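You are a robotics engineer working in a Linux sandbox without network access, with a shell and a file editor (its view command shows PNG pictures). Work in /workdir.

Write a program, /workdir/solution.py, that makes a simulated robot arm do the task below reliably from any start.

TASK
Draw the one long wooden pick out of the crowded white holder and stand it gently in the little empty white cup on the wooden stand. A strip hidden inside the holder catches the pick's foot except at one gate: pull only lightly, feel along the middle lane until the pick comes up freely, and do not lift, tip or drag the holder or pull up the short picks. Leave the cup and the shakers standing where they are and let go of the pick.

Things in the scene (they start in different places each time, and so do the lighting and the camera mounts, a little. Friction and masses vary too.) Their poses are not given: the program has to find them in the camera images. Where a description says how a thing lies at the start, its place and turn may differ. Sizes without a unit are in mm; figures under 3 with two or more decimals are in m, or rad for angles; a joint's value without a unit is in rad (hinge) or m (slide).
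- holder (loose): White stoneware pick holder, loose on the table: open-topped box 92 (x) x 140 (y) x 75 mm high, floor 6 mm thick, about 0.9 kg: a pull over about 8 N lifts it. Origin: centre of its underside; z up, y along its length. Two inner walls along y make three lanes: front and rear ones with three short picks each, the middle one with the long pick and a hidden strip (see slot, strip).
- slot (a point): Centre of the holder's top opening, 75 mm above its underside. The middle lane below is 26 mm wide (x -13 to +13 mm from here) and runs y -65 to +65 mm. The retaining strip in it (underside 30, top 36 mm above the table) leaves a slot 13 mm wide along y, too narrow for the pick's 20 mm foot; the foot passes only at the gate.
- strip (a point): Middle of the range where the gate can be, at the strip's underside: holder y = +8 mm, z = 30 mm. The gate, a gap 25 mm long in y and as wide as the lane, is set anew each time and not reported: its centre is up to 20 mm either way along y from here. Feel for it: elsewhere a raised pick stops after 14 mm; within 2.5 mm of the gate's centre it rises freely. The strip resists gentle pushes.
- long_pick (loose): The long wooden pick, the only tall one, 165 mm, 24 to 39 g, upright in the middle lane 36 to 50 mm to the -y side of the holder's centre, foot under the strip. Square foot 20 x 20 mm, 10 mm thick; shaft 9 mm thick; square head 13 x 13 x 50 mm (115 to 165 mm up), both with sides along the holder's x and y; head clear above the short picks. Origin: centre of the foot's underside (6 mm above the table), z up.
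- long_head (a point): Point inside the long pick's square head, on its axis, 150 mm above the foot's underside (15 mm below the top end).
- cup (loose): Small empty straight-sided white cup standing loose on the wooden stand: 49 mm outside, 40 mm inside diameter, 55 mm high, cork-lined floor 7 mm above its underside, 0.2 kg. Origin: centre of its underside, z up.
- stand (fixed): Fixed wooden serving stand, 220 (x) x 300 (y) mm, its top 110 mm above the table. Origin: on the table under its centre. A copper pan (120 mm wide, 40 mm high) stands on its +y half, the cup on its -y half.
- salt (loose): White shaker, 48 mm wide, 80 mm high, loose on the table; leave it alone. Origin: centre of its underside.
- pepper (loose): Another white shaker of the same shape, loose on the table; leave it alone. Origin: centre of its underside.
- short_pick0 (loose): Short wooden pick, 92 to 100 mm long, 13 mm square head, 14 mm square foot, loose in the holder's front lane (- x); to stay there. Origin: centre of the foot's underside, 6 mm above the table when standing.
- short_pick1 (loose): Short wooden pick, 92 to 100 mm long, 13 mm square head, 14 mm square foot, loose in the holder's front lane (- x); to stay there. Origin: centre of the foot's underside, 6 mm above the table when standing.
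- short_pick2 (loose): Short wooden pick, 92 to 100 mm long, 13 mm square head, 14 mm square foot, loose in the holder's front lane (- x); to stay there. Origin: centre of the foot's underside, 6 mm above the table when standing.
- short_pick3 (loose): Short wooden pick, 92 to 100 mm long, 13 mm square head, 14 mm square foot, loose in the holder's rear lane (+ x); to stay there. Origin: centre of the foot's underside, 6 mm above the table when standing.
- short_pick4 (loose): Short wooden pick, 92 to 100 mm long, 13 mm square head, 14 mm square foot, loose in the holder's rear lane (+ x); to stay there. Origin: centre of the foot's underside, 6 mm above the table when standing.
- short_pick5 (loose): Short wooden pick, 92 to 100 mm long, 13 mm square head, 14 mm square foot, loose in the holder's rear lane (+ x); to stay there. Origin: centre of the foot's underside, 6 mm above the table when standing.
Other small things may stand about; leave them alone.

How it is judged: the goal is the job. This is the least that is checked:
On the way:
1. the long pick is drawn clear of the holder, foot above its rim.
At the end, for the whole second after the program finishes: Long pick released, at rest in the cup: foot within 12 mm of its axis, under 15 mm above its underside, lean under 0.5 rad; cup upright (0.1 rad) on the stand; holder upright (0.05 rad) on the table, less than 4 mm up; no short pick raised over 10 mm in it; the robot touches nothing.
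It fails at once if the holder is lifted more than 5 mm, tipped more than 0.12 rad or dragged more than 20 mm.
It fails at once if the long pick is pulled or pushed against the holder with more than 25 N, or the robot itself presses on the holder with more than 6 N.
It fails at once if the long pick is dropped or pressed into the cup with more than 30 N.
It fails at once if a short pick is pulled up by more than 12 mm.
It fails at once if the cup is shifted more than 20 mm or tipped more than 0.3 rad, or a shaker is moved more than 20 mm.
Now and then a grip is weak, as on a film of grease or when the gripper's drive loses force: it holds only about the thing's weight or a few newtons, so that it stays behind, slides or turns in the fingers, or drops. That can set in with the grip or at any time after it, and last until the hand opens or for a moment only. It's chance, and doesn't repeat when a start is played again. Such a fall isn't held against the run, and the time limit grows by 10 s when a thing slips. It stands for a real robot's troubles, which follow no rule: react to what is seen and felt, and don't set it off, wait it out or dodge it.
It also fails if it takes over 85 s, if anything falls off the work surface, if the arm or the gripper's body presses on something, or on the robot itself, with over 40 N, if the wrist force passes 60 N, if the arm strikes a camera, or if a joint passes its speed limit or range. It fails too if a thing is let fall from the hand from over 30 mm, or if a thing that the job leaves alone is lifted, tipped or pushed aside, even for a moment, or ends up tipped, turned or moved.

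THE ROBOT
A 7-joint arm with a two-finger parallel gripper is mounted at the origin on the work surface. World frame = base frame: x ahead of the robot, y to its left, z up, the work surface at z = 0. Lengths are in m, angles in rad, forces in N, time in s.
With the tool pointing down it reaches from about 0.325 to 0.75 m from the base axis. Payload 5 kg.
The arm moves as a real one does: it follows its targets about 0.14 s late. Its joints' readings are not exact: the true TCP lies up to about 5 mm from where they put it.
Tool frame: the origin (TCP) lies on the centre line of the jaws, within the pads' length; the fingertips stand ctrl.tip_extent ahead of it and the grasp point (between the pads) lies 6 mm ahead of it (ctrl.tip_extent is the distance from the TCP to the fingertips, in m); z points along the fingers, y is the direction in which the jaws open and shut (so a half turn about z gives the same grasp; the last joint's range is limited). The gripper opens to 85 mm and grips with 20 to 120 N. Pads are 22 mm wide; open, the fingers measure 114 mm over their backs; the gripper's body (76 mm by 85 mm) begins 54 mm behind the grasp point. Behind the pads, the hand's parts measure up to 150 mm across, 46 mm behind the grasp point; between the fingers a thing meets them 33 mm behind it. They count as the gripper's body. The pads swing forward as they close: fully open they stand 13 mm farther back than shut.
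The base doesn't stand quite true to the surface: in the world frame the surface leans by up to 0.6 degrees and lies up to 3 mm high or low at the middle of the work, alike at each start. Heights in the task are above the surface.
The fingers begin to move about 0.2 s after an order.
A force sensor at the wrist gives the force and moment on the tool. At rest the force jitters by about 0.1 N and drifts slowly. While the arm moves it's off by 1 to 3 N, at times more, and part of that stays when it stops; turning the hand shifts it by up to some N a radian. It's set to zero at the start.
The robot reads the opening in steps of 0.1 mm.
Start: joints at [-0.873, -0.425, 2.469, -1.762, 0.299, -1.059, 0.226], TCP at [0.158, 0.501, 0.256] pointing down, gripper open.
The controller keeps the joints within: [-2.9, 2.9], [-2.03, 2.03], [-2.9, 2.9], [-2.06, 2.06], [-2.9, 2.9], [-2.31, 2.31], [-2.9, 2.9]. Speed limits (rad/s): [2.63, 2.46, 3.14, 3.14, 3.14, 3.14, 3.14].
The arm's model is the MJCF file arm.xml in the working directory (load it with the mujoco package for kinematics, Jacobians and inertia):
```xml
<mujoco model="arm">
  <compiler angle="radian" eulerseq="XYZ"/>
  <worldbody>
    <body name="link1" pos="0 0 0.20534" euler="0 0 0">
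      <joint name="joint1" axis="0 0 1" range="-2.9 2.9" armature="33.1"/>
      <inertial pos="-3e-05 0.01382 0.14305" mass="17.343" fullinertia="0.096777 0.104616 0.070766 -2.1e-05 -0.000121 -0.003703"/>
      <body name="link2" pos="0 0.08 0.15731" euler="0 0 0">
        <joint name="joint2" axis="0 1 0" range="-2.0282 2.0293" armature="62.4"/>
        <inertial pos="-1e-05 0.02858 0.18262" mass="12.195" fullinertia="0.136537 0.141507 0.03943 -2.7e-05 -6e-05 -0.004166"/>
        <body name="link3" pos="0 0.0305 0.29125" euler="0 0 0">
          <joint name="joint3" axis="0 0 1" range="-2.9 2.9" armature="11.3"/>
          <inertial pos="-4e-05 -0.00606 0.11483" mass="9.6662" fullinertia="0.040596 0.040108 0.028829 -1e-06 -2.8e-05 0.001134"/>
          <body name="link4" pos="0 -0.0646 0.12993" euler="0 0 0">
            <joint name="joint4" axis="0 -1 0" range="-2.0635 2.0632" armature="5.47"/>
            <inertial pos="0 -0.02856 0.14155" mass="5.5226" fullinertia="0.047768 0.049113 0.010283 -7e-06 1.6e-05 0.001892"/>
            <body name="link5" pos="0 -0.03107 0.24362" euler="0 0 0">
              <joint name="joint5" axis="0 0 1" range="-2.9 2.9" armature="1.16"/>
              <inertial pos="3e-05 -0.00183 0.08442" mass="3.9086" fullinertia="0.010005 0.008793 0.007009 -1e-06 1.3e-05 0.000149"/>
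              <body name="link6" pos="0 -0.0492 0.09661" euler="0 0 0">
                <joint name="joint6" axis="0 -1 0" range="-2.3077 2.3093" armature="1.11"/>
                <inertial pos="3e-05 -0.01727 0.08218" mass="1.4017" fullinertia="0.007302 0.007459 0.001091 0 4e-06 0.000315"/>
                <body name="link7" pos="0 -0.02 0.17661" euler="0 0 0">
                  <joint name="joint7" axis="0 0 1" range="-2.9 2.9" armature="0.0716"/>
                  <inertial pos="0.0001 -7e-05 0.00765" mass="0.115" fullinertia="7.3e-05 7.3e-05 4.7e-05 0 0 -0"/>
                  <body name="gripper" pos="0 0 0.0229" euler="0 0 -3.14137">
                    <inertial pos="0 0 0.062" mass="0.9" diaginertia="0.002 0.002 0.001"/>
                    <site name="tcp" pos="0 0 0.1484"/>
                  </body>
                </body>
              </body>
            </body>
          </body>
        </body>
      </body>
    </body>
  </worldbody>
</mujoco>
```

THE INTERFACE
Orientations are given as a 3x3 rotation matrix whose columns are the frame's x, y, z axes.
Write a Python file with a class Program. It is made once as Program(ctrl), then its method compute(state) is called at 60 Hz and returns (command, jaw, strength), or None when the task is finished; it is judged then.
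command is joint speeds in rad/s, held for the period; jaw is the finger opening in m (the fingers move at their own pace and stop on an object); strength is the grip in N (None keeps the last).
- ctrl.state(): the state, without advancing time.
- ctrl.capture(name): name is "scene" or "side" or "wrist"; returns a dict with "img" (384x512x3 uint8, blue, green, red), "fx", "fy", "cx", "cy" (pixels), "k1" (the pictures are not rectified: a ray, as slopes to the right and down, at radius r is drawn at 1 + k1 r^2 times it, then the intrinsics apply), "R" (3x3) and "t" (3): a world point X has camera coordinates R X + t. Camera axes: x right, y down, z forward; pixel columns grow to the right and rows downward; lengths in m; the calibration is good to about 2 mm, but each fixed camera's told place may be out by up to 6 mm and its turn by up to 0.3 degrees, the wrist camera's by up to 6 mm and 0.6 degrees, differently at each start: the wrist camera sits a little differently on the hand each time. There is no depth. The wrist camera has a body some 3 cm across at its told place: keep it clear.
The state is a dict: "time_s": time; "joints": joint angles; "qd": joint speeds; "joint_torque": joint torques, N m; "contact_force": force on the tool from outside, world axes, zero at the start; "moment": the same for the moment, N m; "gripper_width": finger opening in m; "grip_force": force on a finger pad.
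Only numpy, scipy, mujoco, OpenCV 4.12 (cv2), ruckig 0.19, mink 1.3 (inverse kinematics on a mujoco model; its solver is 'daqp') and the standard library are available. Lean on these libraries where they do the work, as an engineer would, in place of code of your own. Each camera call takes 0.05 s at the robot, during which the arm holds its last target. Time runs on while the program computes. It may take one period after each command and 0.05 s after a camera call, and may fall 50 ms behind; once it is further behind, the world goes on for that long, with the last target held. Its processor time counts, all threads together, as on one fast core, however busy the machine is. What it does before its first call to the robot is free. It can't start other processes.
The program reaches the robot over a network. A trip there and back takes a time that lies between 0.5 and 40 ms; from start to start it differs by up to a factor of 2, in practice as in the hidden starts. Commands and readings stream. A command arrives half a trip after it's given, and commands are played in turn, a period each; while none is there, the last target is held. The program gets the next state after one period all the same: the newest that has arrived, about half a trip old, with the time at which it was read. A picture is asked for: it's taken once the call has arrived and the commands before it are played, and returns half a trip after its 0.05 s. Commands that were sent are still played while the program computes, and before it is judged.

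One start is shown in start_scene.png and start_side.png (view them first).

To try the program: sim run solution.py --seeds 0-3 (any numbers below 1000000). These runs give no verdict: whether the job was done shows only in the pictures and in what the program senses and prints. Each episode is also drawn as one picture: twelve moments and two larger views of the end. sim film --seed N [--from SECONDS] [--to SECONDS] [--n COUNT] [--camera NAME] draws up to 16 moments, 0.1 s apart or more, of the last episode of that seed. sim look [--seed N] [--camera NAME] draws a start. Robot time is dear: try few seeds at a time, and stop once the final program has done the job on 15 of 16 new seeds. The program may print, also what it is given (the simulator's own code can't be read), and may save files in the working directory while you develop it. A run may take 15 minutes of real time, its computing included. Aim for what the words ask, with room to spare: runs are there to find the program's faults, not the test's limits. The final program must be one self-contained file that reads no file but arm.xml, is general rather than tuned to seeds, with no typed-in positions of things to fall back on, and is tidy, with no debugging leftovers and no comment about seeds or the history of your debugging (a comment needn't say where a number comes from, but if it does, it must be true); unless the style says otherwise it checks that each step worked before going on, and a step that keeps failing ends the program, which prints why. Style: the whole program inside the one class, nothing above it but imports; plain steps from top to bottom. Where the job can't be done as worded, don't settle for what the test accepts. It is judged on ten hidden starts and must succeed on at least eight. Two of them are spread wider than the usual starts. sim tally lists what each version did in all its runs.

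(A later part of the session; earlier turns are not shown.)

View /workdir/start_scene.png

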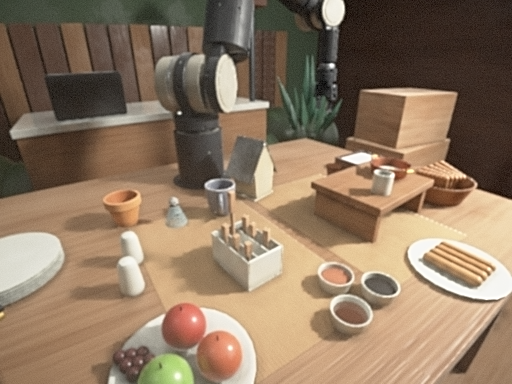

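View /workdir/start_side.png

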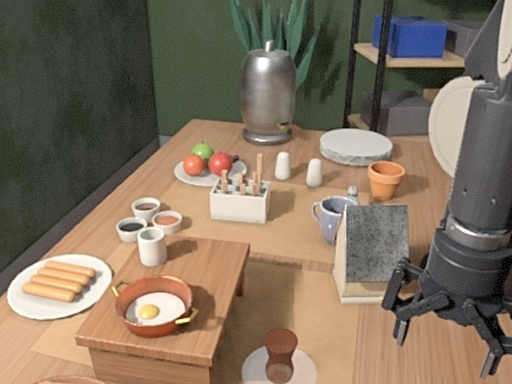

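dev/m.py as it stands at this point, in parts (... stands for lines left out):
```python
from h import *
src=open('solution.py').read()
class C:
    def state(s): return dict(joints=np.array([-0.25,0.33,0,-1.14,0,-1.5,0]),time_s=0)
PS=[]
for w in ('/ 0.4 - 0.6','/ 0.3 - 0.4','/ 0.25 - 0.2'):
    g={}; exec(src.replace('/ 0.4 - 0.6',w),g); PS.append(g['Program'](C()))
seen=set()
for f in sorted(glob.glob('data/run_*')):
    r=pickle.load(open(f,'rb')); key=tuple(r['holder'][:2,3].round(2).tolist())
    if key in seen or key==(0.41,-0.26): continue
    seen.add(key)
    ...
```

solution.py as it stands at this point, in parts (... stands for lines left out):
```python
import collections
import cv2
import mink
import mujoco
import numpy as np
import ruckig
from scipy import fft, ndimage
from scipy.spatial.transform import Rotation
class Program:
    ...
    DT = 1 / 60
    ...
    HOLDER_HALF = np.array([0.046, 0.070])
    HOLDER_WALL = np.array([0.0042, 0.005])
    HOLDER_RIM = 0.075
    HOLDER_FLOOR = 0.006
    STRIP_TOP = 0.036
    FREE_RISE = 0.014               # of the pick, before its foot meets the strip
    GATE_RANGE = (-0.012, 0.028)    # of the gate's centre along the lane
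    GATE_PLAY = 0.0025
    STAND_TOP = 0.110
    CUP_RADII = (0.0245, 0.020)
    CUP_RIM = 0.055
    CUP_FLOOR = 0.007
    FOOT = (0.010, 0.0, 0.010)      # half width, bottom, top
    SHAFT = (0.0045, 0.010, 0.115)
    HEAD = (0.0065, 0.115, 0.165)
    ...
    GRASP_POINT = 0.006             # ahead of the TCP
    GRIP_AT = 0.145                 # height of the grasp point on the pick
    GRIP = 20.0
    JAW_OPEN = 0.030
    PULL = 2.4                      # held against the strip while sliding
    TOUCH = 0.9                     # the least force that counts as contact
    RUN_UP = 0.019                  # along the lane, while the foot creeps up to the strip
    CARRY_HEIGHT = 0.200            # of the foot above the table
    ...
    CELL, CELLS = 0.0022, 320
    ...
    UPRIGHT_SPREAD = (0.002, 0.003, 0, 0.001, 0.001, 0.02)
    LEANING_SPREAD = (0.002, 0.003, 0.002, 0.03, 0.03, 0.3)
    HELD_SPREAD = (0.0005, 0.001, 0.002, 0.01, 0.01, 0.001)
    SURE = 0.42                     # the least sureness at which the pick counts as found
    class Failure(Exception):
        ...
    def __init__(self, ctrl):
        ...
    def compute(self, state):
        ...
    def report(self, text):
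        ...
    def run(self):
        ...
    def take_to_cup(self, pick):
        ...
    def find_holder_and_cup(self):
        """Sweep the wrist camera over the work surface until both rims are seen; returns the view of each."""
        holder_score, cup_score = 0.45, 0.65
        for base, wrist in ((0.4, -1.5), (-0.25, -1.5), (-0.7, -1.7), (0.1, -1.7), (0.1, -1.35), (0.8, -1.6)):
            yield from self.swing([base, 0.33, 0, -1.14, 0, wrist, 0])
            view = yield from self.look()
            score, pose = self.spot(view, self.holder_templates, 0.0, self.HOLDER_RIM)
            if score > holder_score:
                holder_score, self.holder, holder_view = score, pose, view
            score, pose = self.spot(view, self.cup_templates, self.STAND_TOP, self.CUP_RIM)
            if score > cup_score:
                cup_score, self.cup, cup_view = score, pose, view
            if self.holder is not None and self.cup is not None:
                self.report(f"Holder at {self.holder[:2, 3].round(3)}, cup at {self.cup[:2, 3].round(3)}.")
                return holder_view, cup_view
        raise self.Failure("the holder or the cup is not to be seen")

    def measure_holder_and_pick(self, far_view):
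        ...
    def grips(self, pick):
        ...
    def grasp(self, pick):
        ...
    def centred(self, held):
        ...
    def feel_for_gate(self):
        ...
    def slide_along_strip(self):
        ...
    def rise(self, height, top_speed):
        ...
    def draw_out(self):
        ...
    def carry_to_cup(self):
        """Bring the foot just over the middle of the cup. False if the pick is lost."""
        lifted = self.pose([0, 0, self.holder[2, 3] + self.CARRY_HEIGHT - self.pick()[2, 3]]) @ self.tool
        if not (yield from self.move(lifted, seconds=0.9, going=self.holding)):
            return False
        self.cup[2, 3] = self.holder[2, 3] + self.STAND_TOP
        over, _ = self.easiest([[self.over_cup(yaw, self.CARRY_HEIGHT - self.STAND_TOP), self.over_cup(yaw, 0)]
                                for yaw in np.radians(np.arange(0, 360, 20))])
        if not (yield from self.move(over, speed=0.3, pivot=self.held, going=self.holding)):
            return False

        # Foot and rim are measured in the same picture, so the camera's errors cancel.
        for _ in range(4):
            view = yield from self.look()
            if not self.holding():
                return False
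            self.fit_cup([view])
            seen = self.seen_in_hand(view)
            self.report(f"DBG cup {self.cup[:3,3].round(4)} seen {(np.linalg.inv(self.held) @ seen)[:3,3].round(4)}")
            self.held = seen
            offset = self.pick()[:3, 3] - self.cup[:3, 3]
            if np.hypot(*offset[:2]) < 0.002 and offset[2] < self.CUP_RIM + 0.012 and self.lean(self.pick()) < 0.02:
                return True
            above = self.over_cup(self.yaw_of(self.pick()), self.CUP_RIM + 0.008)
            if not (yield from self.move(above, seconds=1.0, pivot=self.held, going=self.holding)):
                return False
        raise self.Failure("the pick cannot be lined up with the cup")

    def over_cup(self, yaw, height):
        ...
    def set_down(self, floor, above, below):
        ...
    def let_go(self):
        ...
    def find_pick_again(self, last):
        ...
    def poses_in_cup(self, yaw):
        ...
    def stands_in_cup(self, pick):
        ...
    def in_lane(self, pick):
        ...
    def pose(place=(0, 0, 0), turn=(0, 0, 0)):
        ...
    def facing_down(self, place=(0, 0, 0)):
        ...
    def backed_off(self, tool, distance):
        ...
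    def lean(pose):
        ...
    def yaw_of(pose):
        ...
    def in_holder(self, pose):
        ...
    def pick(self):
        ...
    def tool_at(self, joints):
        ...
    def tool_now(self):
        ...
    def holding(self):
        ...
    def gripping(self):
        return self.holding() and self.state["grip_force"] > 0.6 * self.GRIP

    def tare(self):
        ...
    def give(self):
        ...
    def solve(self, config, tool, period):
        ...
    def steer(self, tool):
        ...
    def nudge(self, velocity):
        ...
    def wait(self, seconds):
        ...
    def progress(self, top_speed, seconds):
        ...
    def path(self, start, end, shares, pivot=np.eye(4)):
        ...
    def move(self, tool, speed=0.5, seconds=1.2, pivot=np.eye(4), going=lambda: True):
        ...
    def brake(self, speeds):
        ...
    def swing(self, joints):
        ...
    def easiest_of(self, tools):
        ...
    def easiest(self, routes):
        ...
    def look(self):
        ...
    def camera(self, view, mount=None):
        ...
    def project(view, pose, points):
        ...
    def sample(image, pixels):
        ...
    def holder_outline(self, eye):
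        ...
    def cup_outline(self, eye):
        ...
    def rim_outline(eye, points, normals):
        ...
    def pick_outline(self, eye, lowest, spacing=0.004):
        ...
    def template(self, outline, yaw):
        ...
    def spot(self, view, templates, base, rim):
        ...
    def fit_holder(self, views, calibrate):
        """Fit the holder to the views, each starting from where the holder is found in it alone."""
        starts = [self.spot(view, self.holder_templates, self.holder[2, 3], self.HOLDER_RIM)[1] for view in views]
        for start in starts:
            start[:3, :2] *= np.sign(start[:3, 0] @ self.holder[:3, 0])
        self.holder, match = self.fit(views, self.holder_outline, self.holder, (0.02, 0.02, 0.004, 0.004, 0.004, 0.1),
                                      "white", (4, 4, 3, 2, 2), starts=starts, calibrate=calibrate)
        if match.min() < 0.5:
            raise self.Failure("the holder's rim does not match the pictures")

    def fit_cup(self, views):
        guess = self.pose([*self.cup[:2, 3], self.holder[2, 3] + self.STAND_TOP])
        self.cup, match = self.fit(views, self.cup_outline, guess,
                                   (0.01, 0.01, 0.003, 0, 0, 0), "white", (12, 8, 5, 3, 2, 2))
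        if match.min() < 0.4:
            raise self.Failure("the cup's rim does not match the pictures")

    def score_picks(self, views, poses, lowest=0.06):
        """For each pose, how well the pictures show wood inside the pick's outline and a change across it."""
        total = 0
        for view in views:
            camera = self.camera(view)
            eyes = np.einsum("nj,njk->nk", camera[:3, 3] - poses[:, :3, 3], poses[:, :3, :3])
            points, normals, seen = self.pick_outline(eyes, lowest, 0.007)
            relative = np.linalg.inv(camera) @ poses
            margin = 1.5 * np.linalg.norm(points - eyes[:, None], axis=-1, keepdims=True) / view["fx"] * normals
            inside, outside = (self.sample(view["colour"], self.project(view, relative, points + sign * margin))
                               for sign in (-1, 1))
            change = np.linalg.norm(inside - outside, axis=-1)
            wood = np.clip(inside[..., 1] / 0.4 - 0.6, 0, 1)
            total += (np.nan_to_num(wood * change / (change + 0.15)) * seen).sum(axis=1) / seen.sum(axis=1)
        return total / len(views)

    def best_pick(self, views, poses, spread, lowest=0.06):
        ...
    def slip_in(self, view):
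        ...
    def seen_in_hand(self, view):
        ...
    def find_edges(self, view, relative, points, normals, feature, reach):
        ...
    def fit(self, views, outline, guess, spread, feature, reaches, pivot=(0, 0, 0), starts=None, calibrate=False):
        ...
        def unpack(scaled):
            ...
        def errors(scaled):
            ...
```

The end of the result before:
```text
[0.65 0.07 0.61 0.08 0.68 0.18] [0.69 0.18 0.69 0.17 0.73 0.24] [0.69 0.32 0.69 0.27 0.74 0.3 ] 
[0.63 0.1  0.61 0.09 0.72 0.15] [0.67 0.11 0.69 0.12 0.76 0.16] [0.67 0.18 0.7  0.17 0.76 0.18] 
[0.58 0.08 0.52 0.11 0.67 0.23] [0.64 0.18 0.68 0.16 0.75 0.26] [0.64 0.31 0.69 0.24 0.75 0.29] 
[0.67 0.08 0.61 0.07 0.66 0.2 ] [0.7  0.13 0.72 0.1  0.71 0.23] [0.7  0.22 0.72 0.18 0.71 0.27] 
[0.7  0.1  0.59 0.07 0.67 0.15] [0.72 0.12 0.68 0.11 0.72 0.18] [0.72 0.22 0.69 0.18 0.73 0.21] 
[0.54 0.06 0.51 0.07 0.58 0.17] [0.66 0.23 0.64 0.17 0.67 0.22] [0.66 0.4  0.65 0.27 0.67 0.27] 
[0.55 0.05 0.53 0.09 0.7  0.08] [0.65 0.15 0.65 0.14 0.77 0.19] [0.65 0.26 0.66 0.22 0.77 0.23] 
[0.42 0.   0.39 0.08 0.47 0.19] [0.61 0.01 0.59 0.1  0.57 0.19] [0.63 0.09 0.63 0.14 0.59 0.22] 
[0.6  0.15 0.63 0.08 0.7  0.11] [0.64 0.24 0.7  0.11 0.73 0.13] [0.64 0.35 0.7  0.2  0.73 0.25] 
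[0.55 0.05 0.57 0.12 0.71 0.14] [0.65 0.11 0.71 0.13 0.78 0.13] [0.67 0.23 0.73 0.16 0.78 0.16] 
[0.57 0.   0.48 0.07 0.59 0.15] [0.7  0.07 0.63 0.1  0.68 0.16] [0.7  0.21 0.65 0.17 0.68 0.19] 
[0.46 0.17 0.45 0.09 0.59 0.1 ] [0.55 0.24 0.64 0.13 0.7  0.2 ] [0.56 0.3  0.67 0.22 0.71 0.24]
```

```bash
cd /workdir; python - <<'E'
s=open('solution.py').read()
def rep(a,b):
    global s
    assert s.count(a)==1,(a,s.count(a)); s=s.replace(a,b)
rep('/ 0.4 - 0.6','/ 0.3 - 0.4')
rep('if match.min() < 0.5:','if match.min() < 0.4:')
s=''.join(l for l in s.splitlines(True) if 'DBG' not in l)
rep('''            seen = self.seen_in_hand(view)
            self.held = seen
''','''            self.held = self.seen_in_hand(view)
''')
rep('''        for base, wrist in ((0.4, -1.5), (-0.25, -1.5), (-0.7, -1.7), (0.1, -1.7), (0.1, -1.35), (0.8, -1.6)):
''','''        stops = ((0.4, -1.5), (-0.25, -1.5), (-0.7, -1.7), (0.1, -1.7), (0.1, -1.35), (0.8, -1.6))
        for count, (base, wrist) in enumerate(stops, 1):
''')
rep("if self.holder is not None and self.cup is not None:","if count >= 2 and self.holder is not None and self.cup is not None:")
open('solution.py','w').write(s)
E
python dev/i.py | head -42 | cut -c1-80; cat solution.py; awk 'length>120' solution.py
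```

```text
415218 12.9 [1.5  0.21 1.   0.4  1.   0.59] 25.4
415218 22.8 [-1.    0.38 -1.    0.48 -1.    0.57] 25.3
421011 13.0 [-1.    0.53 -1.    0.69 -1.    0.84] 25.3
421011 27.5 [-1.    0.49 -1.    0.68 -1.    0.87] 25.3
522496 11.3 [-1.    0.69 -1.    0.83 -1.    0.93] 25.1
522496 21.6 [-0.5   0.62 -0.5   0.81 -0.5   0.99] 25.1
522838 11.5 [-2.    0.58 -2.    0.73 -2.    0.85] 25.2
522838 22.8 [-2.    0.57 -2.    0.71 -2.    0.81] 25.1
525221 11.8 [-1.5   0.29 -1.5   0.29 -1.5   0.3 ] 24.8
525221 25.6 [-2.    0.29 -2.    0.31 -1.5   0.32] 24.8
532933 13.0 [0.   0.48 0.   0.67 0.   0.87] 25.3
532933 31.9 [0.   0.26 0.   0.4  0.   0.54] 25.3
593105 12.9 [0.   0.32 0.   0.38 0.   0.44] 25.7
593105 27.3 [0.   0.43 0.   0.56 0.   0.69] 25.7
595011 12.9 [-0.5   0.67 -0.5   0.99 -0.5   1.23] 24.8
595011 29.2 [-0.5   0.4  -0.5   0.61 -0.5   0.81] 24.8
016716 12.9 [0.   0.46 0.   0.67 0.   0.89] 25.3
016716 24.6 [-13.     0.54 -13.     0.59 -13.5    0.58] 24.4
016716 36.3 [0.   0.44 0.   0.65 0.   0.85] 26.0
016716 52.8 [0.5  0.39 0.5  0.57 0.5  0.75] 25.9
069681 11.3 [-0.5   0.71 -0.5   0.85 -0.5   0.95] 25.6
069681 21.9 [-0.5   0.56 -0.5   0.81 -0.5   0.92] 25.5
179364 13.0 [-27.5    0.04   1.     0.18   1.     0.42] 25.3
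179364 21.7 [1.5  0.08 1.5  0.33 1.5  0.57] 25.5
179364 32.7 [0.   0.31 0.   0.53 0.   0.74] 25.5
325278 11.9 [-2.5   0.56 -2.5   0.72 -2.5   0.83] 25.2
325278 24.9 [-2.5   0.59 -2.5   0.7  -2.5   0.81] 25.1
325278 37.6 [-5.5   0.76 -5.5   0.91 -5.5   1.05] 6.1
325278 53.8 [-2.5   0.64 -2.5   0.77 -2.5   0.9 ] 25.2
325278 63.5 [-2.5   0.51 -2.5   0.73 -2.5   0.91] 25.2
745345 11.3 [-0.5   0.72 -0.5   0.85 -0.5   0.96] 25.0
745345 21.8 [-0.5   0.57 -0.5   0.79 -0.5   0.9 ] 25.0
999458 17.4 [-0.5   0.42 -0.5   0.62 -0.5   0.83] 25.1
999458 31.8 [-0.5   0.34 -0.5   0.59 -0.5   0.78] 25.1
999458 47.2 [-1.    0.43 -1.    0.66 -1.    0.89] 25.2
999458 56.7 [-1.5   0.38 -1.5   0.61 -1.5   0.82] 25.2
047444 13.1 [6.   0.06 6.   0.21 6.   0.36] 26.1
080519 11.6 [-0.5   0.48 -1.    0.51 -1.    0.59] 25.3
080519 24.6 [-0.5   0.49 -0.5   0.62 -0.5   0.72] 25.3
081485 13.0 [-1.    0.54 -1.    0.61 -1.    0.67] 25.2
081485 23.9 [-1.    0.53 -1.    0.64 -1.    0.72] 25.1
133230 11.6 [0.5  0.46 0.   0.65 0.   0.73] 25.2
import collections

import cv2
import mink
import mujoco
import numpy as np
import ruckig
from scipy import fft, ndimage
from scipy.spatial.transform import Rotation


class Program:
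    """Draws the long pick out of its holder, by feel, and stands it in the cup.

    Poses are 4x4 matrices; units are m, rad, N and s. Each step is a generator
    that yields one command per control period.
    """

    DT = 1 / 60

    # The things, in their own frames.
    HOLDER_HALF = np.array([0.046, 0.070])
    HOLDER_WALL = np.array([0.0042, 0.005])
    HOLDER_RIM = 0.075
    HOLDER_FLOOR = 0.006
    STRIP_TOP = 0.036
    FREE_RISE = 0.014               # of the pick, before its foot meets the strip
    GATE_RANGE = (-0.012, 0.028)    # of the gate's centre along the lane
    GATE_PLAY = 0.0025
    STAND_TOP = 0.110
    CUP_RADII = (0.0245, 0.020)
    CUP_RIM = 0.055
    CUP_FLOOR = 0.007
    FOOT = (0.010, 0.0, 0.010)      # half width, bottom, top
    SHAFT = (0.0045, 0.010, 0.115)
    HEAD = (0.0065, 0.115, 0.165)

    # Handling.
    GRASP_POINT = 0.006             # ahead of the TCP
    GRIP_AT = 0.145                 # height of the grasp point on the pick
    GRIP = 20.0
    JAW_OPEN = 0.030
    PULL = 2.4                      # held against the strip while sliding
    TOUCH = 0.9                     # the least force that counts as contact
    RUN_UP = 0.019                  # along the lane, while the foot creeps up to the strip
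    CARRY_HEIGHT = 0.200            # of the foot above the table

    # Grid on which things are searched for in a picture.
    CELL, CELLS = 0.0022, 320

    # How far a first guess at the pick's pose may be out: along its axes, then about them.
    UPRIGHT_SPREAD = (0.002, 0.003, 0, 0.001, 0.001, 0.02)
    LEANING_SPREAD = (0.002, 0.003, 0.002, 0.03, 0.03, 0.3)
    HELD_SPREAD = (0.0005, 0.001, 0.002, 0.01, 0.01, 0.001)
    SURE = 0.42                     # the least sureness at which the pick counts as found

    class Failure(Exception):
        """A step cannot be made to work."""

    def __init__(self, ctrl):
        cv2.setNumThreads(1)
        self.model = mujoco.MjModel.from_xml_path("arm.xml")
        self.data = mujoco.MjData(self.model)
        self.target = mink.Configuration(self.model)
        self.tool_task = mink.FrameTask("tcp", "site", 1.0, 0.5)
        self.elbow_task = mink.PostureTask(self.model, [0, 0, 0.01, 0, 0, 0, 0], gain=0.05)
        self.elbow_task.set_target(np.zeros(7))
        self.limits = [
            mink.ConfigurationLimit(self.model, gain=0.1, min_distance_from_limits=0.04),
            mink.VelocityLimit(self.model, {f"joint{i}": 2.0 for i in range(1, 8)})]
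        self.holder_templates = [self.template(self.holder_outline, yaw)
                                 for yaw in np.radians(np.arange(0, 180, 3))]
        self.cup_templates = [self.template(self.cup_outline, 0.0)]

        self.mount = np.zeros(6)        # correction to the wrist camera's told pose
        self.holder = self.cup = None   # their poses in the world
        self.held = None                # the pick's pose in the tool frame
        self.felt_to = self.GATE_RANGE[0] - 0.005  # no gate lies short of here along the lane
        self.readings = collections.deque(maxlen=20)
        self.zero, self.force = np.zeros(3), np.zeros(3)
        self.jaw = 0.085

        self.ctrl = ctrl
        self.state = ctrl.state()
        self.target.update(self.state["joints"])
        self.tool = self.tool_at(self.state["joints"])
        self.steps = self.run()

    def compute(self, state):
        self.state = state
        self.readings.append(state["contact_force"])
        self.force += 0.4 * (state["contact_force"] - self.zero - self.force)
        try:
            speeds = next(self.steps, None)
        except self.Failure as why:
            self.report(f"Stopped: {why}")
            return None
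        return None if speeds is None else (speeds, self.jaw, self.GRIP)

    def report(self, text):
        print(f"{self.state['time_s']:5.1f} s  {text}")

    # ------------------------------------------------------------------ the job

    def run(self):
        holder_view, cup_view = yield from self.find_holder_and_cup()
        pick = yield from self.measure_holder_and_pick(holder_view)
        _, self.cup = self.spot(cup_view, self.cup_templates, self.STAND_TOP, self.CUP_RIM)  # now calibrated
        for _ in range(5):
            if (yield from self.grasp(pick)):
                yield from self.take_to_cup(pick)
                pick = self.pick()
            yield from self.let_go()
            pick = yield from self.find_pick_again(pick)
            if self.stands_in_cup(pick):
                self.report("The pick stands in the cup.")
                return
        raise self.Failure("the pick is still not in the cup after five grasps")

    def take_to_cup(self, pick):
        """Take the grasped pick as far as the grip allows: at best, down onto the cup's floor."""
        if self.in_lane(pick):
            under_strip = self.in_holder(pick)[2] < self.STRIP_TOP / 2
            if under_strip and not (yield from self.feel_for_gate()):
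                return
            if not (yield from self.draw_out()):
                return
        for _ in range(3):
            if not (yield from self.carry_to_cup()):
                self.report("The pick slipped out of the fingers.")
                return
            if (yield from self.set_down(self.cup[2, 3] + self.CUP_FLOOR, above=0.004, below=0.007)):
                return
        raise self.Failure("the pick does not go down into the cup")

    def find_holder_and_cup(self):
        """Sweep the wrist camera over the work surface until both rims are seen; returns the view of each."""
        holder_score, cup_score = 0.45, 0.65
        stops = ((0.4, -1.5), (-0.25, -1.5), (-0.7, -1.7), (0.1, -1.7), (0.1, -1.35), (0.8, -1.6))
        for count, (base, wrist) in enumerate(stops, 1):
            yield from self.swing([base, 0.33, 0, -1.14, 0, wrist, 0])
            view = yield from self.look()
            score, pose = self.spot(view, self.holder_templates, 0.0, self.HOLDER_RIM)
            if score > holder_score:
                holder_score, self.holder, holder_view = score, pose, view
            score, pose = self.spot(view, self.cup_templates, self.STAND_TOP, self.CUP_RIM)
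            if score > cup_score:
                cup_score, self.cup, cup_view = score, pose, view
            if count >= 2 and self.holder is not None and self.cup is not None:
                self.report(f"Holder at {self.holder[:2, 3].round(3)}, cup at {self.cup[:2, 3].round(3)}.")
                return holder_view, cup_view
        raise self.Failure("the holder or the cup is not to be seen")

    def measure_holder_and_pick(self, far_view):
        """Fit the holder, the camera's mount and the pick to views taken with the hand turned two ways."""
        half_turn = self.pose(turn=[0, 0, np.pi])
        crosswise = [self.holder @ self.pose(turn=[0, 0, yaw]) @ self.facing_down([-0.03, 0, 0.28])
                     for yaw in (-np.pi / 2, np.pi / 2)]
        yield from self.move(self.easiest_of(crosswise))
        views = [far_view, (yield from self.look())]
        self.fit_holder(views, calibrate=True)

        # The pick starts at the holder's -y end, which tells the two ends apart.
        starts = self.pose([[0, y, self.HOLDER_FLOOR] for y in np.arange(-0.053, -0.032, 0.001)])
        pick, _ = self.best_pick(views, self.holder @ np.r_[starts, half_turn @ starts], self.UPRIGHT_SPREAD)

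        # From over that end the pick shows against the lane; from above the grip, at close range.
        end = self.holder @ self.pose([0, 0.085 * np.sign(self.in_holder(pick)[1]), 0.25])
        yield from self.move(self.easiest_of([end @ turn @ self.facing_down([-0.05, 0, 0])
                                              for turn in (np.eye(4), half_turn)]))
        views.append((yield from self.look()))
        self.jaw = self.JAW_OPEN
        yield from self.move(self.easiest_of([self.backed_off(grip, 0.06) for grip in self.grips(pick)]))
        views.append((yield from self.look()))

        self.fit_holder(views, calibrate=True)
        pick, sureness = self.best_pick(views[1:], self.holder @ np.r_[starts, half_turn @ starts], self.UPRIGHT_SPREAD)
        if sureness < self.SURE:
            raise self.Failure("the long pick is not to be seen in the holder")
        if self.in_holder(pick)[1] > 0:
            self.holder = self.holder @ half_turn
        return pick

    def grips(self, pick):
        """Tool poses that take the pick by its head."""
        if self.lean(pick) < 0.08:
            # The jaws close along the pick's y. For a far cup the hand slants, to keep the wrist within reach.
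            slant = np.arcsin(np.clip((np.hypot(*self.cup[:2, 3]) - 0.64) / 0.35, 0, 0.35))
            ways = [(0, slant), (np.pi, slant)]
        else:
            # The jaws close on the two more upright faces, and the hand leans half as much as the pick.
            first = 0 if abs(pick[2, 1]) < abs(pick[2, 0]) else np.pi / 2
            ways = [(yaw, -np.arctan2(pick[2, :2] @ [np.cos(yaw), np.sin(yaw)], pick[2, 2]) / 2)
                    for yaw in (first, first + np.pi)]
        return [pick @ self.pose([0, 0, self.GRIP_AT], [0, 0, yaw]) @ self.facing_down()
                @ self.pose(turn=[0, slant, 0]) @ self.pose([0, 0, -self.GRASP_POINT]) for yaw, slant in ways]

    def grasp(self, pick):
        """Close the fingers on the pick's head. False if they close on nothing."""
        above, grip = self.easiest([[self.backed_off(grip, 0.06), grip] for grip in self.grips(pick)])
        if np.abs(above - self.tool).max() > 0.01:
            yield from self.move(above)
        for _ in range(4):
            self.jaw = self.JAW_OPEN
            yield from self.move(grip)
            yield from self.wait(0.25)

            # The pads swing forward as they close, so the hand rises meanwhile not to press the pick down.
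            self.jaw, tool_at_grip = 0.0, None
            for tick in range(40):
                yield self.nudge([0, 0, 0.005 * min(tick / 8, 1)])
                if tool_at_grip is None and self.state["grip_force"] > 3:
                    tool_at_grip = self.tool_now()
            if not self.holding():
                self.report("The fingers closed on nothing.")
                return False
            if self.gripping():
                self.held = self.centred(np.linalg.inv(tool_at_grip) @ pick)
                return True
            self.report(f"The grip is weak ({self.state['grip_force']:.0f} N): gripping again.")
        raise self.Failure("the gripper does not grip firmly")

    def centred(self, held):
        """The pick's pose in the tool frame once the pads have centred it and squared its y to theirs."""
        if abs(held[1, 0]) > abs(held[1, 1]):
            held = held @ self.pose(turn=[0, 0, np.pi / 2])
        square = Rotation.align_vectors([0, np.sign(held[1, 1]), 0], held[:3, 1])[0]
        head = held @ self.pose([0, 0, self.GRIP_AT])
        head[:3, :3], head[1, 3] = square.as_matrix() @ head[:3, :3], 0
        return head @ self.pose([0, 0, -self.GRIP_AT])

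    def feel_for_gate(self):
        """Bring the foot up into the gate. False if that takes a fresh grasp."""
        start = [0, self.felt_to - self.RUN_UP, self.HOLDER_FLOOR + self.FREE_RISE - 0.0007]
        shift = self.holder[:3, :3] @ (start - self.in_holder(self.pick()))
        yield from self.move(self.pose(shift) @ self.tool, speed=0.06)
        slip = self.slip_in((yield from self.look()))
        self.tare()
        free = False
        if abs(slip) < 0.005:
            if (yield from self.slide_along_strip()):
                free = yield from self.rise(self.in_holder(self.pick())[2] + 0.008, 0.005)
            # A pick that slides in the fingers feels like one that comes up freely: the camera tells them apart.
            slip = self.slip_in((yield from self.look())) - slip
        if abs(slip) > 0.004 or not self.gripping():
            self.report(f"The grip gave way: {self.state['grip_force']:.0f} N, slid {-1000 * slip:.0f} mm.")
            return False
        y = self.in_holder(self.pick())[1]
        self.report(f"Gate found at y = {1000 * y:.1f} mm." if free else "The pick did not come up freely.")
        return free

    def slide_along_strip(self):
        """Slide the foot along the strip under a light pull. True once it comes up freely.

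        The hand never goes farther past the last contact than the gate's play,
        so when the strip ends the foot comes to rest in the middle of the gate.
        """
        across, along, up = self.holder[:3, :3].T
< truncated lines 301-598 >
...aight_elbow, wound_wrist = max(0, config.q[3] + 0.7), max(0, abs(config.q[6]) - 1.7)
                cost, start = cost + 10 * straight_elbow + 2 * wound_wrist, end
            costs.append(cost)
        if np.isinf(min(costs)):
            raise self.Failure("the next place is out of the arm's reach")
        return routes[np.argmin(costs)]

    # ------------------------------------------------------------------ pictures

    def look(self):
        """Let the arm settle and take a wrist picture."""
        yield from self.wait(0.35)
        view = self.ctrl.capture("wrist")
        light = np.log(view["img"].astype(np.float32) + 20)
        blue, green, red = cv2.split(light)
        view["white"] = light.min(axis=2)
        view["colour"] = cv2.GaussianBlur(cv2.merge([green, 2 * (red - blue), 2 * (red - green)]), (0, 0), 0.7)
        view["told"] = np.linalg.inv(np.r_[np.c_[view["R"], view["t"]], [[0, 0, 0, 1]]])
        view["tool"] = self.tool_now()
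        return view

    def camera(self, view, mount=None):
        mount = self.mount if mount is None else mount
        return view["told"] @ self.pose(mount[:3], mount[3:])

    @staticmethod
    def project(view, pose, points):
        """Pixels of points given in a frame whose pose relative to the camera is known."""
        local = points @ pose[..., :3, :3].swapaxes(-1, -2) + pose[..., None, :3, 3]
        slope = local[..., :2] / np.maximum(local[..., 2:], 1e-3)
        radius2 = np.minimum(slope[..., :1] ** 2 + slope[..., 1:] ** 2, 2.0)
        return slope * (1 + view["k1"] * radius2) * [view["fx"], view["fy"]] + [view["cx"], view["cy"]]

    @staticmethod
    def sample(image, pixels):
        """The image's values at the pixels; NaN outside the picture."""
        return cv2.remap(image, pixels.astype(np.float32), None, cv2.INTER_LINEAR, borderValue=(np.nan,) * 4)

    # An outline is (points, normals that point off the thing, which points an eye sees as edges).

    def holder_outline(self, eye):
        points, normals = [], []
        for half, side in ((self.HOLDER_HALF, 1), (self.HOLDER_HALF - self.HOLDER_WALL, -1)):
            for axis, other in ((0, 1), (1, 0)):
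                steps = np.arange(0.004 - half[other], half[other] - 0.003, 0.002)
                for outward in (np.eye(3)[axis], -np.eye(3)[axis]):
                    points.append(half[axis] * outward + np.outer(steps, np.eye(3)[other]))
                    normals.append(np.tile(side * outward, (len(steps), 1)))
        return self.rim_outline(eye, np.vstack(points) + [0, 0, self.HOLDER_RIM], np.vstack(normals))

    def cup_outline(self, eye):
        angles = np.linspace(0, 2 * np.pi, 72, endpoint=False)
        ring = np.c_[np.cos(angles), np.sin(angles), 0 * angles]
        points = np.vstack([radius * ring for radius in self.CUP_RADII]) + [0, 0, self.CUP_RIM]
        return self.rim_outline(eye, points, np.r_[ring, -ring])

    @staticmethod
    def rim_outline(eye, points, normals):
        """A rim's edge is sharp only where the white wall below it faces away."""
        return points, normals, ((eye - points) * normals).sum(axis=1) < 0.004

    def pick_outline(self, eye, lowest, spacing=0.004):
        """The silhouette of the pick above its height `lowest`, for one eye or an array of them."""
        eye = eye[..., None, :]
        x, y, z = np.eye(3)
        side = np.cross(z, eye)
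        side /= np.linalg.norm(side, axis=-1, keepdims=True) + 1e-9
        edges = []  # points, direction of the edge, direction off the pick
        for part in (self.FOOT, self.SHAFT, self.HEAD):
            half, bottom, top = part
            if top <= lowest:
                continue
            heights = np.arange(max(bottom, lowest) + 0.002, top, spacing)[:, None]
            corner = half * (side if part is self.SHAFT else np.sign(side))
            edges += [(sign * corner + heights * z, z, sign * side) for sign in (-1, 1)]
            if part is not self.SHAFT:
                steps = half * np.linspace(-0.6, 0.6, round(0.02 / spacing))[:, None]
                for height, end in ((bottom, -z), (top, z)):
                    near = np.where((eye[..., 2:] - height) * end[2] > 0, -1, 1)
                    for face, run in ((x, y), (y, x)):
                        face = near * np.sign(eye * face)
                        edges.append((half * face + steps * run + height * z, run, face + end))
        points, runs, off = (np.concatenate(part, axis=-2) for part in zip(*(np.broadcast_arrays(*e) for e in edges)))
        rays = eye - points
        normals = np.cross(runs, rays)
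        normals *= (np.sign((normals * off).sum(axis=-1)) / (np.linalg.norm(normals, axis=-1) + 1e-9))[..., None]

        # The head hides what lies behind its underside.
        half, bottom, _ = self.HEAD
        share = (bottom - points[..., 2:]) / np.maximum(rays[..., 2:], 1e-6)
        hidden = (share[..., 0] > 1e-6) & (np.abs(points + share * rays)[..., :2].max(axis=-1) < half)
        return points, normals, ~hidden

    def template(self, outline, yaw):
        """The spectrum of a rim's edge directions as seen from above."""
        points, normals, _ = outline(np.zeros(3))
        turn = self.pose(turn=[0, 0, yaw])[:3, :3]
        points, normals = points @ turn.T, normals @ turn.T
        kernel = np.zeros((self.CELLS, self.CELLS), np.complex64)
        cells = np.round(points[:, :2] / self.CELL).astype(int)
        np.add.at(kernel, tuple(cells.T), -(normals[:, 0] + 1j * normals[:, 1]) / len(points))
        return yaw, fft.fft2(kernel).conj()

    def spot(self, view, templates, base, rim):
        """Search a picture for the white rim of a thing standing at height `base`: (score, pose)."""
        camera = self.camera(view)
        x, y, z = camera[:3, 3] + camera[:3, 2] * (base + rim - camera[2, 3]) / camera[2, 2]
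        steps = (np.arange(self.CELLS) - self.CELLS / 2) * self.CELL
        plane = np.stack(np.broadcast_arrays(x + steps[:, None], y + steps, z), axis=-1)
        from_above = self.sample(view["white"], self.project(view, np.linalg.inv(camera), plane))
        dx, dy = np.nan_to_num(np.gradient(from_above))
        spectrum = fft.fft2(((dx + 1j * dy) / (np.hypot(dx, dy) + 0.04)).astype(np.complex64))
        best = (-np.inf, None)
        for yaw, template in templates:
            scores = fft.ifft2(spectrum * template).real
            cell = np.unravel_index(scores.argmax(), scores.shape)
            if scores[cell] > best[0]:
                best = (scores[cell], self.pose(plane[cell] - [0, 0, rim], [0, 0, yaw]))
        return best

    def fit_holder(self, views, calibrate):
        """Fit the holder to the views, each starting from where the holder is found in it alone."""
        starts = [self.spot(view, self.holder_templates, self.holder[2, 3], self.HOLDER_RIM)[1] for view in views]
        for start in starts:
            start[:3, :2] *= np.sign(start[:3, 0] @ self.holder[:3, 0])
        self.holder, match = self.fit(views, self.holder_outline, self.holder, (0.02, 0.02, 0.004, 0.004, 0.004, 0.1),
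                                      "white", (4, 4, 3, 2, 2), starts=starts, calibrate=calibrate)
        if match.min() < 0.4:
            raise self.Failure("the holder's rim does not match the pictures")

    def fit_cup(self, views):
        guess = self.pose([*self.cup[:2, 3], self.holder[2, 3] + self.STAND_TOP])
        self.cup, match = self.fit(views, self.cup_outline, guess,
                                   (0.01, 0.01, 0.003, 0, 0, 0), "white", (12, 8, 5, 3, 2, 2))
        if match.min() < 0.4:
            raise self.Failure("the cup's rim does not match the pictures")

    def score_picks(self, views, poses, lowest=0.06):
        """For each pose, how well the pictures show wood inside the pick's outline and a change across it."""
        total = 0
        for view in views:
            camera = self.camera(view)
            eyes = np.einsum("nj,njk->nk", camera[:3, 3] - poses[:, :3, 3], poses[:, :3, :3])
            points, normals, seen = self.pick_outline(eyes, lowest, 0.007)
            relative = np.linalg.inv(camera) @ poses
            margin = 1.5 * np.linalg.norm(points - eyes[:, None], axis=-1, keepdims=True) / view["fx"] * normals
            inside, outside = (self.sample(view["colour"], self.project(view, relative, points + sign * margin))
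                               for sign in (-1, 1))
            change = np.linalg.norm(inside - outside, axis=-1)
            wood = np.clip(inside[..., 1] / 0.3 - 0.4, 0, 1)
            total += (np.nan_to_num(wood * change / (change + 0.15)) * seen).sum(axis=1) / seen.sum(axis=1)
        return total / len(views)

    def best_pick(self, views, poses, spread, lowest=0.06):
        """The best of the possible poses of the pick, refined: (pose, how sure the find is, from 0 to 1)."""
        best = poses[self.score_picks(views, poses, lowest).argmax()]
        pick, match = self.fit(views, lambda eye: self.pick_outline(eye, lowest), best, spread, "colour", (3, 2, 2),
                               pivot=(0, 0, self.GRIP_AT))
        return pick, (match.mean() + self.score_picks(views, pick[None], lowest)[0]) / 2

    def slip_in(self, view):
        """How far the pick, held in the lane, has slid up its axis in the fingers; down is negative."""
        pick = view["tool"] @ self.held
        slides = np.arange(max(-0.030, self.HOLDER_FLOOR - self.in_holder(pick)[2] - 0.004), 0.0061, 0.0005)
        score = 4 * self.score_picks([view], pick @ self.pose(np.outer(slides, [0, 0, 1])))

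        # The three edges that run across the head tell the most.
        half, bottom, top = self.HEAD
        relative = np.linalg.inv(self.camera(view)) @ pick
        front = half * np.sign(np.linalg.inv(relative)[0, 3])
        for x, z in ((-front, top), (front, top), (front, bottom)):
            edge = np.stack(np.broadcast_arrays(x, np.linspace(-0.005, 0.005, 9), z + slides[:, None]), axis=-1)
            pixels = self.project(view, relative, edge)
            above, below = (self.sample(view["colour"], pixels + [0, step]) for step in (-1.2, 1.2))
            change = np.linalg.norm(above - below, axis=-1)
            score += np.nan_to_num(change / (change + 0.15)).mean(axis=1)
        return slides[ndimage.gaussian_filter1d(score, 2).argmax()]

    def seen_in_hand(self, view):
        """The pose in the tool frame of a pick that hangs in full view, and may have slid or swung."""
        pads = self.pose([0, 0, self.GRASP_POINT])
        swings = self.pose(turn=np.outer(np.arange(-0.2, 0.201, 0.01), [0, 1, 0]))
        slides = self.pose(np.outer(np.arange(-0.030, 0.0061, 0.001), [0, 0, 1]))
        poses = ((view["tool"] @ pads @ swings @ np.linalg.inv(pads) @ self.held)[:, None] @ slides).reshape(-1, 4, 4)
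        pick, sureness = self.best_pick([view], poses, self.HELD_SPREAD, lowest=0.0)
        if sureness < self.SURE:
            raise self.Failure("the pick in the fingers does not match the picture")
        return np.linalg.inv(view["tool"]) @ pick

    def find_edges(self, view, relative, points, normals, feature, reach):
        """The nearest strong edge within `reach` pixels across each point: (pixels, directions, strengths)."""
        pixels = self.project(view, relative, points)
        across = self.project(view, relative, points + 1e-3 * normals) - pixels
        across /= np.linalg.norm(across, axis=1, keepdims=True) + 1e-9
        offsets = np.arange(-reach - 1, reach + 1.1, 0.5)
        profile = self.sample(view[feature], pixels[:, None] + offsets[:, None] * across[:, None])
        drop = profile[:, :-2] - profile[:, 2:]
        if drop.ndim == 3:
            drop = np.linalg.norm(drop, axis=2)
        in_picture, drop = np.isfinite(drop).all(axis=1), np.nan_to_num(drop)
        best = (drop[:, 1:-1] * (1 - 0.5 * (offsets[2:-2] / reach) ** 2)).argmax(axis=1) + 1
        left, peak, right = (drop[np.arange(len(best)), best + step] for step in (-1, 0, 1))
        between = np.clip(0.5 * (left - right) / np.minimum(left - 2 * peak + right, -1e-6), -1, 1)
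        shift = offsets[best + 1] + 0.5 * between
        return pixels + shift[:, None] * across, across, np.clip((peak - 0.02) / 0.1, 0, 1) * in_picture

    def fit(self, views, outline, guess, spread, feature, reaches, pivot=(0, 0, 0), starts=None, calibrate=False):
        """Fit an outline to the edges in the views: (pose, share of the outline that matches in each view).

        `spread` says how far the guess may be out in each of its six freedoms, and each of `reaches`
        is a round of looking for edges within that many pixels; `starts` are poses, one per view, around
        which to look in the first round. With `calibrate` the wrist camera's mount is fitted as well.
        """
        spread = np.r_[spread, [0.004] * 3, [0.007] * 3] if calibrate else np.array(spread)
        scaled = np.r_[np.zeros(6), self.mount / spread[6:]] if calibrate else np.zeros(6)

        def unpack(scaled):
            x = scaled * spread
            pose = guess @ self.pose(x[:3] + pivot, x[3:6]) @ self.pose(np.negative(pivot))
            return pose, x[6:] if calibrate else self.mount

        def errors(scaled):
            pose, mount = unpack(scaled)
            return [((self.project(view, np.linalg.inv(self.camera(view, mount)) @ pose, points) - pixels)
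                     * across).sum(axis=1) for view, (points, pixels, across, _) in zip(views, edges)]

        for turn, reach in enumerate(reaches):
            pose, mount = unpack(scaled)
            edges = []
            for view, start in zip(views, starts if starts and turn == 0 else [pose] * len(views)):
                relative = np.linalg.inv(self.camera(view, mount)) @ start
                points, normals, seen = outline(np.linalg.inv(relative)[:3, 3])
                points, normals = points[seen], normals[seen]
                edges.append((points, *self.find_edges(view, relative, points, normals, feature, reach)))

            # Gauss-Newton step, reweighted to discount stray edges, with the guess as a prior.
            strength = 0.2 * np.concatenate([edge[3] for edge in edges])
            error = np.concatenate(errors(scaled))
            slopes = np.stack([np.concatenate(errors(scaled + 1e-3 * unit)) - error
                               for unit in np.eye(len(scaled))], axis=1) / 1e-3
            step = np.zeros(len(scaled))
            for tolerance in (0.2 * reach + 0.1) * np.array([10, 3, 1, 1, 1] if turn == 0 else [1] * 5):
                weighted = slopes.T * strength / (1 + ((error + slopes @ step) / tolerance) ** 2)
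                step = -np.linalg.solve(weighted @ slopes + np.eye(len(scaled)), weighted @ error + scaled)
            scaled = scaled + step
        pose, self.mount = unpack(scaled)
        return pose, np.array([np.mean((np.abs(error) < 1.0) & (edge[3] > 0.2))
                               for error, edge in zip(errors(scaled), edges)])
```

```bash
cd /workdir; python - <<'E'
s=open('solution.py').read()
def rep(a,b):
    global s
    assert s.count(a)==1,(a,s.count(a)); s=s.replace(a,b)
rep("    GRIP = 20.0\n","    GRIP = 20.0\n    FIRM = 12.0                     # the least pad force of a sound grip\n")
rep("        self.jaw = 0.085\n","        self.least_grip = 0.0           # pad force, since the fingers last closed\n        self.jaw = 0.085\n")
rep("        try:\n            speeds","        self.least_grip = min(self.least_grip, state[\"grip_force\"])\n        try:\n            speeds")
rep('''self.state["grip_force"] > 3:
                    tool_at_grip = self.tool_now()''','''self.state["grip_force"] > self.FIRM:
                    tool_at_grip, self.least_grip = self.tool_now(), self.state["grip_force"]''')
rep('''        return self.holding() and self.state["grip_force"] > 0.6 * self.GRIP''','''        """Whether the grip has been sound ever since the fingers closed."""
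        return self.holding() and self.least_grip > self.FIRM''')
rep("""({self.state['grip_force']:.0f} N)""","""({self.least_grip:.0f} N)""")
rep("""{self.state['grip_force']:.0f} N, slid""","""{self.least_grip:.0f} N, slid""")
rep("+ 0.008, 0.005)","+ 0.008, 0.004)")
open('solution.py','w').write(s)
E
sed -n 298,520p solution.py; sim run solution.py --seeds 100-103
```

```text
    def draw_out(self):
        """Draw the pick through the gate and up past the short picks. False if the grip fails."""
        self.tare()
        for _ in range(3):
            if (yield from self.rise(self.STRIP_TOP + 0.002, 0.015)) and (yield from self.rise(0.120, 0.05)):
                return True
            if not self.gripping():
                self.report("The grip gave way while the pick was drawn out.")
                return False
        raise self.Failure("the pick keeps catching on its way out of the holder")

    def carry_to_cup(self):
        """Bring the foot just over the middle of the cup. False if the pick is lost."""
        lifted = self.pose([0, 0, self.holder[2, 3] + self.CARRY_HEIGHT - self.pick()[2, 3]]) @ self.tool
        if not (yield from self.move(lifted, seconds=0.9, going=self.holding)):
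            return False
        self.cup[2, 3] = self.holder[2, 3] + self.STAND_TOP
        over, _ = self.easiest([[self.over_cup(yaw, self.CARRY_HEIGHT - self.STAND_TOP), self.over_cup(yaw, 0)]
                                for yaw in np.radians(np.arange(0, 360, 20))])
        if not (yield from self.move(over, speed=0.3, pivot=self.held, going=self.holding)):
            return False

        # Foot and rim are measured in the same picture, so the camera's errors cancel.
        for _ in range(4):
            view = yield from self.look()
            if not self.holding():
                return False
            self.fit_cup([view])
            self.held = self.seen_in_hand(view)
            offset = self.pick()[:3, 3] - self.cup[:3, 3]
            if np.hypot(*offset[:2]) < 0.002 and offset[2] < self.CUP_RIM + 0.012 and self.lean(self.pick()) < 0.02:
                return True
            above = self.over_cup(self.yaw_of(self.pick()), self.CUP_RIM + 0.008)
            if not (yield from self.move(above, seconds=1.0, pivot=self.held, going=self.holding)):
                return False
        raise self.Failure("the pick cannot be lined up with the cup")

    def over_cup(self, yaw, height):
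        """The tool pose that holds the pick upright on the cup's axis, at a height over its underside."""
        return self.pose(self.cup[:3, 3] + [0, 0, height], [0, 0, yaw]) @ np.linalg.inv(self.held)

    def set_down(self, floor, above, below):
        """Lower the foot to a floor, creeping from `above` to `below` its height. False if it is stopped higher up."""
        drop = self.pick()[2, 3] - floor - above
        if drop > 0:
            self.tare()
            yield from self.move(self.pose([0, 0, -drop]) @ self.tool, speed=0.04, going=lambda: self.force[2] < 3)
            yield from self.wait(0.35)
            if self.force[2] > 1.5:
                return self.pick()[2, 3] < floor + 2 * above
        self.tare()
        while self.force[2] < self.TOUCH and self.pick()[2, 3] > floor - below and self.holding():
            yield self.nudge([0, 0, -0.0012])
        return True

    def let_go(self):
        """Open the fingers; a pick still held in the lane is first put back on the holder's floor."""
        if self.holding() and self.in_lane(self.pick()):
            self.held = self.held @ self.pose([0, 0, min(0, self.slip_in((yield from self.look())))])
            yield from self.set_down(self.holder[2, 3] + self.HOLDER_FLOOR, above=0.003, below=0.002)
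        self.jaw = self.JAW_OPEN
        yield from self.wait(0.5)

    def find_pick_again(self, last):
        """Draw back and find the pick in the cup or in the lane, whichever is nearer to where it was last."""
        at_cup = np.linalg.norm((last - self.cup)[:2, 3]) < np.linalg.norm((last - self.holder)[:2, 3])
        if at_cup:
            standing = self.cup @ self.pose([0, 0, self.CUP_FLOOR], [0, 0, self.yaw_of(last)])
        else:
            standing = self.holder @ self.pose([0, np.clip(self.in_holder(last)[1], -0.05, 0.05), self.HOLDER_FLOOR])

        to_clear = standing[2, 3] + self.GRIP_AT + 0.085 - self.tool[2, 3]
        if to_clear > 0:
            yield from self.move(self.backed_off(self.tool, to_clear), seconds=1.0)
        above = self.easiest_of([self.backed_off(grip, 0.085) for grip in self.grips(standing)])
        if np.abs(above - self.tool).max() > 0.03:
            yield from self.move(above)
        views = [(yield from self.look())]
        yield from self.move(self.easiest_of([above @ self.pose([-0.04, y, 0]) for y in (-0.06, 0.06)]), seconds=1.0)
        views.append((yield from self.look()))

        if at_cup:
            self.fit_cup(views)
            upright, leaning = self.poses_in_cup(self.yaw_of(last))
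            found = [self.best_pick(views, upright, self.UPRIGHT_SPREAD),
                     self.best_pick(views, leaning, self.LEANING_SPREAD)]
        else:
            self.fit_holder(views, calibrate=False)
            upright = self.pose([[x, y, z] for x in (-0.0015, 0, 0.0015) for y in np.arange(-0.055, 0.0551, 0.001)
                                 for z in (self.HOLDER_FLOOR, self.STRIP_TOP)])
            found = [self.best_pick(views, self.holder @ upright, self.UPRIGHT_SPREAD)]
        pick, sureness = max(found, key=lambda find: find[1])
        if sureness < self.SURE:
            raise self.Failure("the pick is not in the cup" if at_cup else "the pick no longer stands in the holder")
        return pick

    def poses_in_cup(self, yaw):
        """How the pick can stand in the cup, and how it can lean on its rim."""
        floor = self.cup[:3, 3] + [0, 0, self.CUP_FLOOR]
        steps = np.arange(-0.008, 0.0081, 0.001)
        upright = self.pose([floor + [x, y, 0] for x in steps for y in steps], [0, 0, yaw])
        leaning = []
        for heading in np.radians(np.arange(0, 360, 3)):
            towards = np.array([np.cos(heading), np.sin(heading), 0])
            for lean in np.arange(0.24, 0.56, 0.02):
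                rise = self.FOOT[0] * np.sin(lean)
                out = self.CUP_RADII[1] - self.SHAFT[0] - (self.CUP_RIM - self.CUP_FLOOR - rise) * np.tan(lean)
                leaning.append((floor + out * towards + [0, 0, rise], lean * np.cross([0, 0, 1], towards)))
        return upright, self.pose(*zip(*leaning)) @ self.pose(turn=[0, 0, yaw])

    def stands_in_cup(self, pick):
        return np.linalg.norm(pick[:2, 3] - self.cup[:2, 3]) < 0.010 and self.lean(pick) < 0.08

    def in_lane(self, pick):
        x, y, z = self.in_holder(pick)
        return abs(x) < 0.013 and abs(y) < 0.065 and z < self.HOLDER_RIM

    # ------------------------------------------------------------------ poses

    @staticmethod
    def pose(place=(0, 0, 0), turn=(0, 0, 0)):
        """A pose, or an array of them, from a place and a rotation vector."""
        place, turn = np.broadcast_arrays(np.array(place, float), np.array(turn, float))
        pose = np.zeros(place.shape[:-1] + (4, 4))
        pose[..., :3, :3] = Rotation.from_rotvec(turn.copy()).as_matrix()
        pose[..., :3, 3], pose[..., 3, 3] = place, 1
        return pose

    def facing_down(self, place=(0, 0, 0)):
        return self.pose(place, [np.pi, 0, 0])

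    def backed_off(self, tool, distance):
        return tool @ self.pose([0, 0, -distance])

    @staticmethod
    def lean(pose):
        return np.arccos(min(pose[2, 2], 1.0))

    @staticmethod
    def yaw_of(pose):
        return np.arctan2(pose[1, 0] - pose[0, 1], pose[0, 0] + pose[1, 1])

    def in_holder(self, pose):
        return (pose[:3, 3] - self.holder[:3, 3]) @ self.holder[:3, :3]

    def pick(self):
        """Where the held pick is being steered to."""
        return self.tool @ self.held

    def tool_at(self, joints):
        self.data.qpos[:] = joints
        mujoco.mj_kinematics(self.model, self.data)
        site = self.data.site("tcp")
        return np.r_[np.c_[site.xmat.reshape(3, 3), site.xpos], [[0, 0, 0, 1]]]

    def tool_now(self):
        return self.tool_at(self.state["joints"])

    # ------------------------------------------------------------------ touch

    def holding(self):
        return 0.007 < self.state["gripper_width"] < 0.022

    def gripping(self):
        """Whether the grip has been sound ever since the fingers closed."""
        return self.holding() and self.least_grip > self.FIRM

    def tare(self):
        self.zero, self.force = np.mean(self.readings, axis=0), np.zeros(3)

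    def give(self):
        """A sideways velocity that eases any sideways force on the pick."""
        sideways = self.force * [1, 1, 0]
        return 3e-4 * sideways * max(0.0, 1 - 0.6 / (np.linalg.norm(sideways) + 1e-9))

    # ------------------------------------------------------------------ motion

    def solve(self, config, tool, period):
        """Advance a configuration one period towards a tool pose; returns the joint speeds."""
        self.tool_task.set_target(mink.SE3.from_matrix(tool))
        speeds = mink.solve_ik(config, [self.tool_task, self.elbow_task], period, "daqp", 1e-7, limits=self.limits)
        config.integrate_inplace(speeds, period)
        return speeds

    def steer(self, tool):
        self.tool = tool
        speeds = self.solve(self.target, tool, self.DT)
        if np.linalg.norm(self.tool_at(self.target.q)[:3, 3] - tool[:3, 3]) > 0.03:
            raise self.Failure("the hand cannot reach where it has to go")
        return speeds

    def nudge(self, velocity):
        tool = self.tool.copy()
        tool[:3, 3] += np.multiply(velocity, self.DT)
        return self.steer(tool)

    def wait(self, seconds):
        for _ in range(round(seconds / self.DT)):
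            yield np.zeros(7)

    def progress(self, top_speed, seconds):
        """Shares of a way from 0 to 1, one per period, jerk-limited to take at least the given time."""
        plan, trajectory = ruckig.InputParameter(1), ruckig.Trajectory(1)
        plan.current_position, plan.target_position = [0.0], [1.0]
        plan.max_velocity, plan.max_acceleration, plan.max_jerk = [top_speed], [100.0], [32 / seconds ** 3]
        ruckig.Ruckig(1).calculate(plan, trajectory)
        times = np.arange(self.DT, trajectory.duration + self.DT, self.DT)
        return np.array([trajectory.at_time(min(t, trajectory.duration))[0][0] for t in times])

    def path(self, start, end, shares, pivot=np.eye(4)):
        """Tool poses along which the pivot (in the tool frame) goes straight while the hand turns evenly."""
        start, end = start @ pivot, end @ pivot
        turn = Rotation.from_matrix(end[:3, :3] @ start[:3, :3].T).as_rotvec()
        poses = self.pose(turn=np.outer(shares, turn)) @ start
        poses[:, :3, 3] = start[:3, 3] + np.outer(shares, end[:3, 3] - start[:3, 3])
        return poses @ np.linalg.inv(pivot)

    def move(self, tool, speed=0.5, seconds=1.2, pivot=np.eye(4), going=lambda: True):
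        """Move in a straight line. False if the condition for going on ceased to hold."""
        length = np.linalg.norm(tool[:3, 3] - self.tool[:3, 3])
        angle = Rotation.from_matrix(tool[:3, :3] @ self.tool[:3, :3].T).magnitude()
        shares = self.progress(1 / max(length / speed, angle / 1.6, 0.01), seconds)
        speeds = np.zeros(7)
seed 100: ran (50.66 s, 0.6 s of it while the program computed)
  peaks (forces smoothed over 0.04 s; joint_speed as a share of its limit): {'wrist_N': 5.79, 'joint_speed': 0.64}
  printed:
      4.2 s  Holder at [ 0.505 -0.231], cup at [0.524 0.172].
     32.2 s  Gate found at y = 26.2 mm.
     49.2 s  The pick stands in the cup.
seed 101: ran (48.36 s, 0.72 s of it while the program computed)
  peaks (forces smoothed over 0.04 s; joint_speed as a share of its limit): {'wrist_N': 5.23, 'joint_speed': 0.64}
  printed:
      4.2 s  Holder at [ 0.442 -0.273], cup at [0.557 0.11 ].
     11.9 s  The grip is weak (10 N): gripping again.
     28.9 s  Gate found at y = -0.5 mm.
     46.8 s  The pick stands in the cup.
seed 102: ran (48.41 s, 0.77 s of it while the program computed)
  peaks (forces smoothed over 0.04 s; joint_speed as a share of its limit): {'wrist_N': 4.45, 'joint_speed': 0.64}
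  printed:
      4.3 s  Holder at [ 0.571 -0.169], cup at [0.526 0.068].
     29.6 s  Gate found at y = 14.3 mm.
     46.9 s  The pick stands in the cup.
seed 103: ran (50.08 s, 0.85 s of it while the program computed)
  peaks (forces smoothed over 0.04 s; joint_speed as a share of its limit): {'wrist_N': 4.24, 'joint_speed': 0.64}
  printed:
      4.2 s  Holder at [ 0.439 -0.194], cup at [0.642 0.222].
     31.4 s  Gate found at y = 22.1 mm.
     48.6 s  The pick stands in the cup.
seed 100 drawn, picture: /workdir/pics/film_33_100.png
seed 101 drawn, picture: /workdir/pics/film_33_101.png
seed 102 drawn, picture: /workdir/pics/film_33_102.png
seed 103 drawn, picture: /workdir/pics/film_33_103.png
4 run
```

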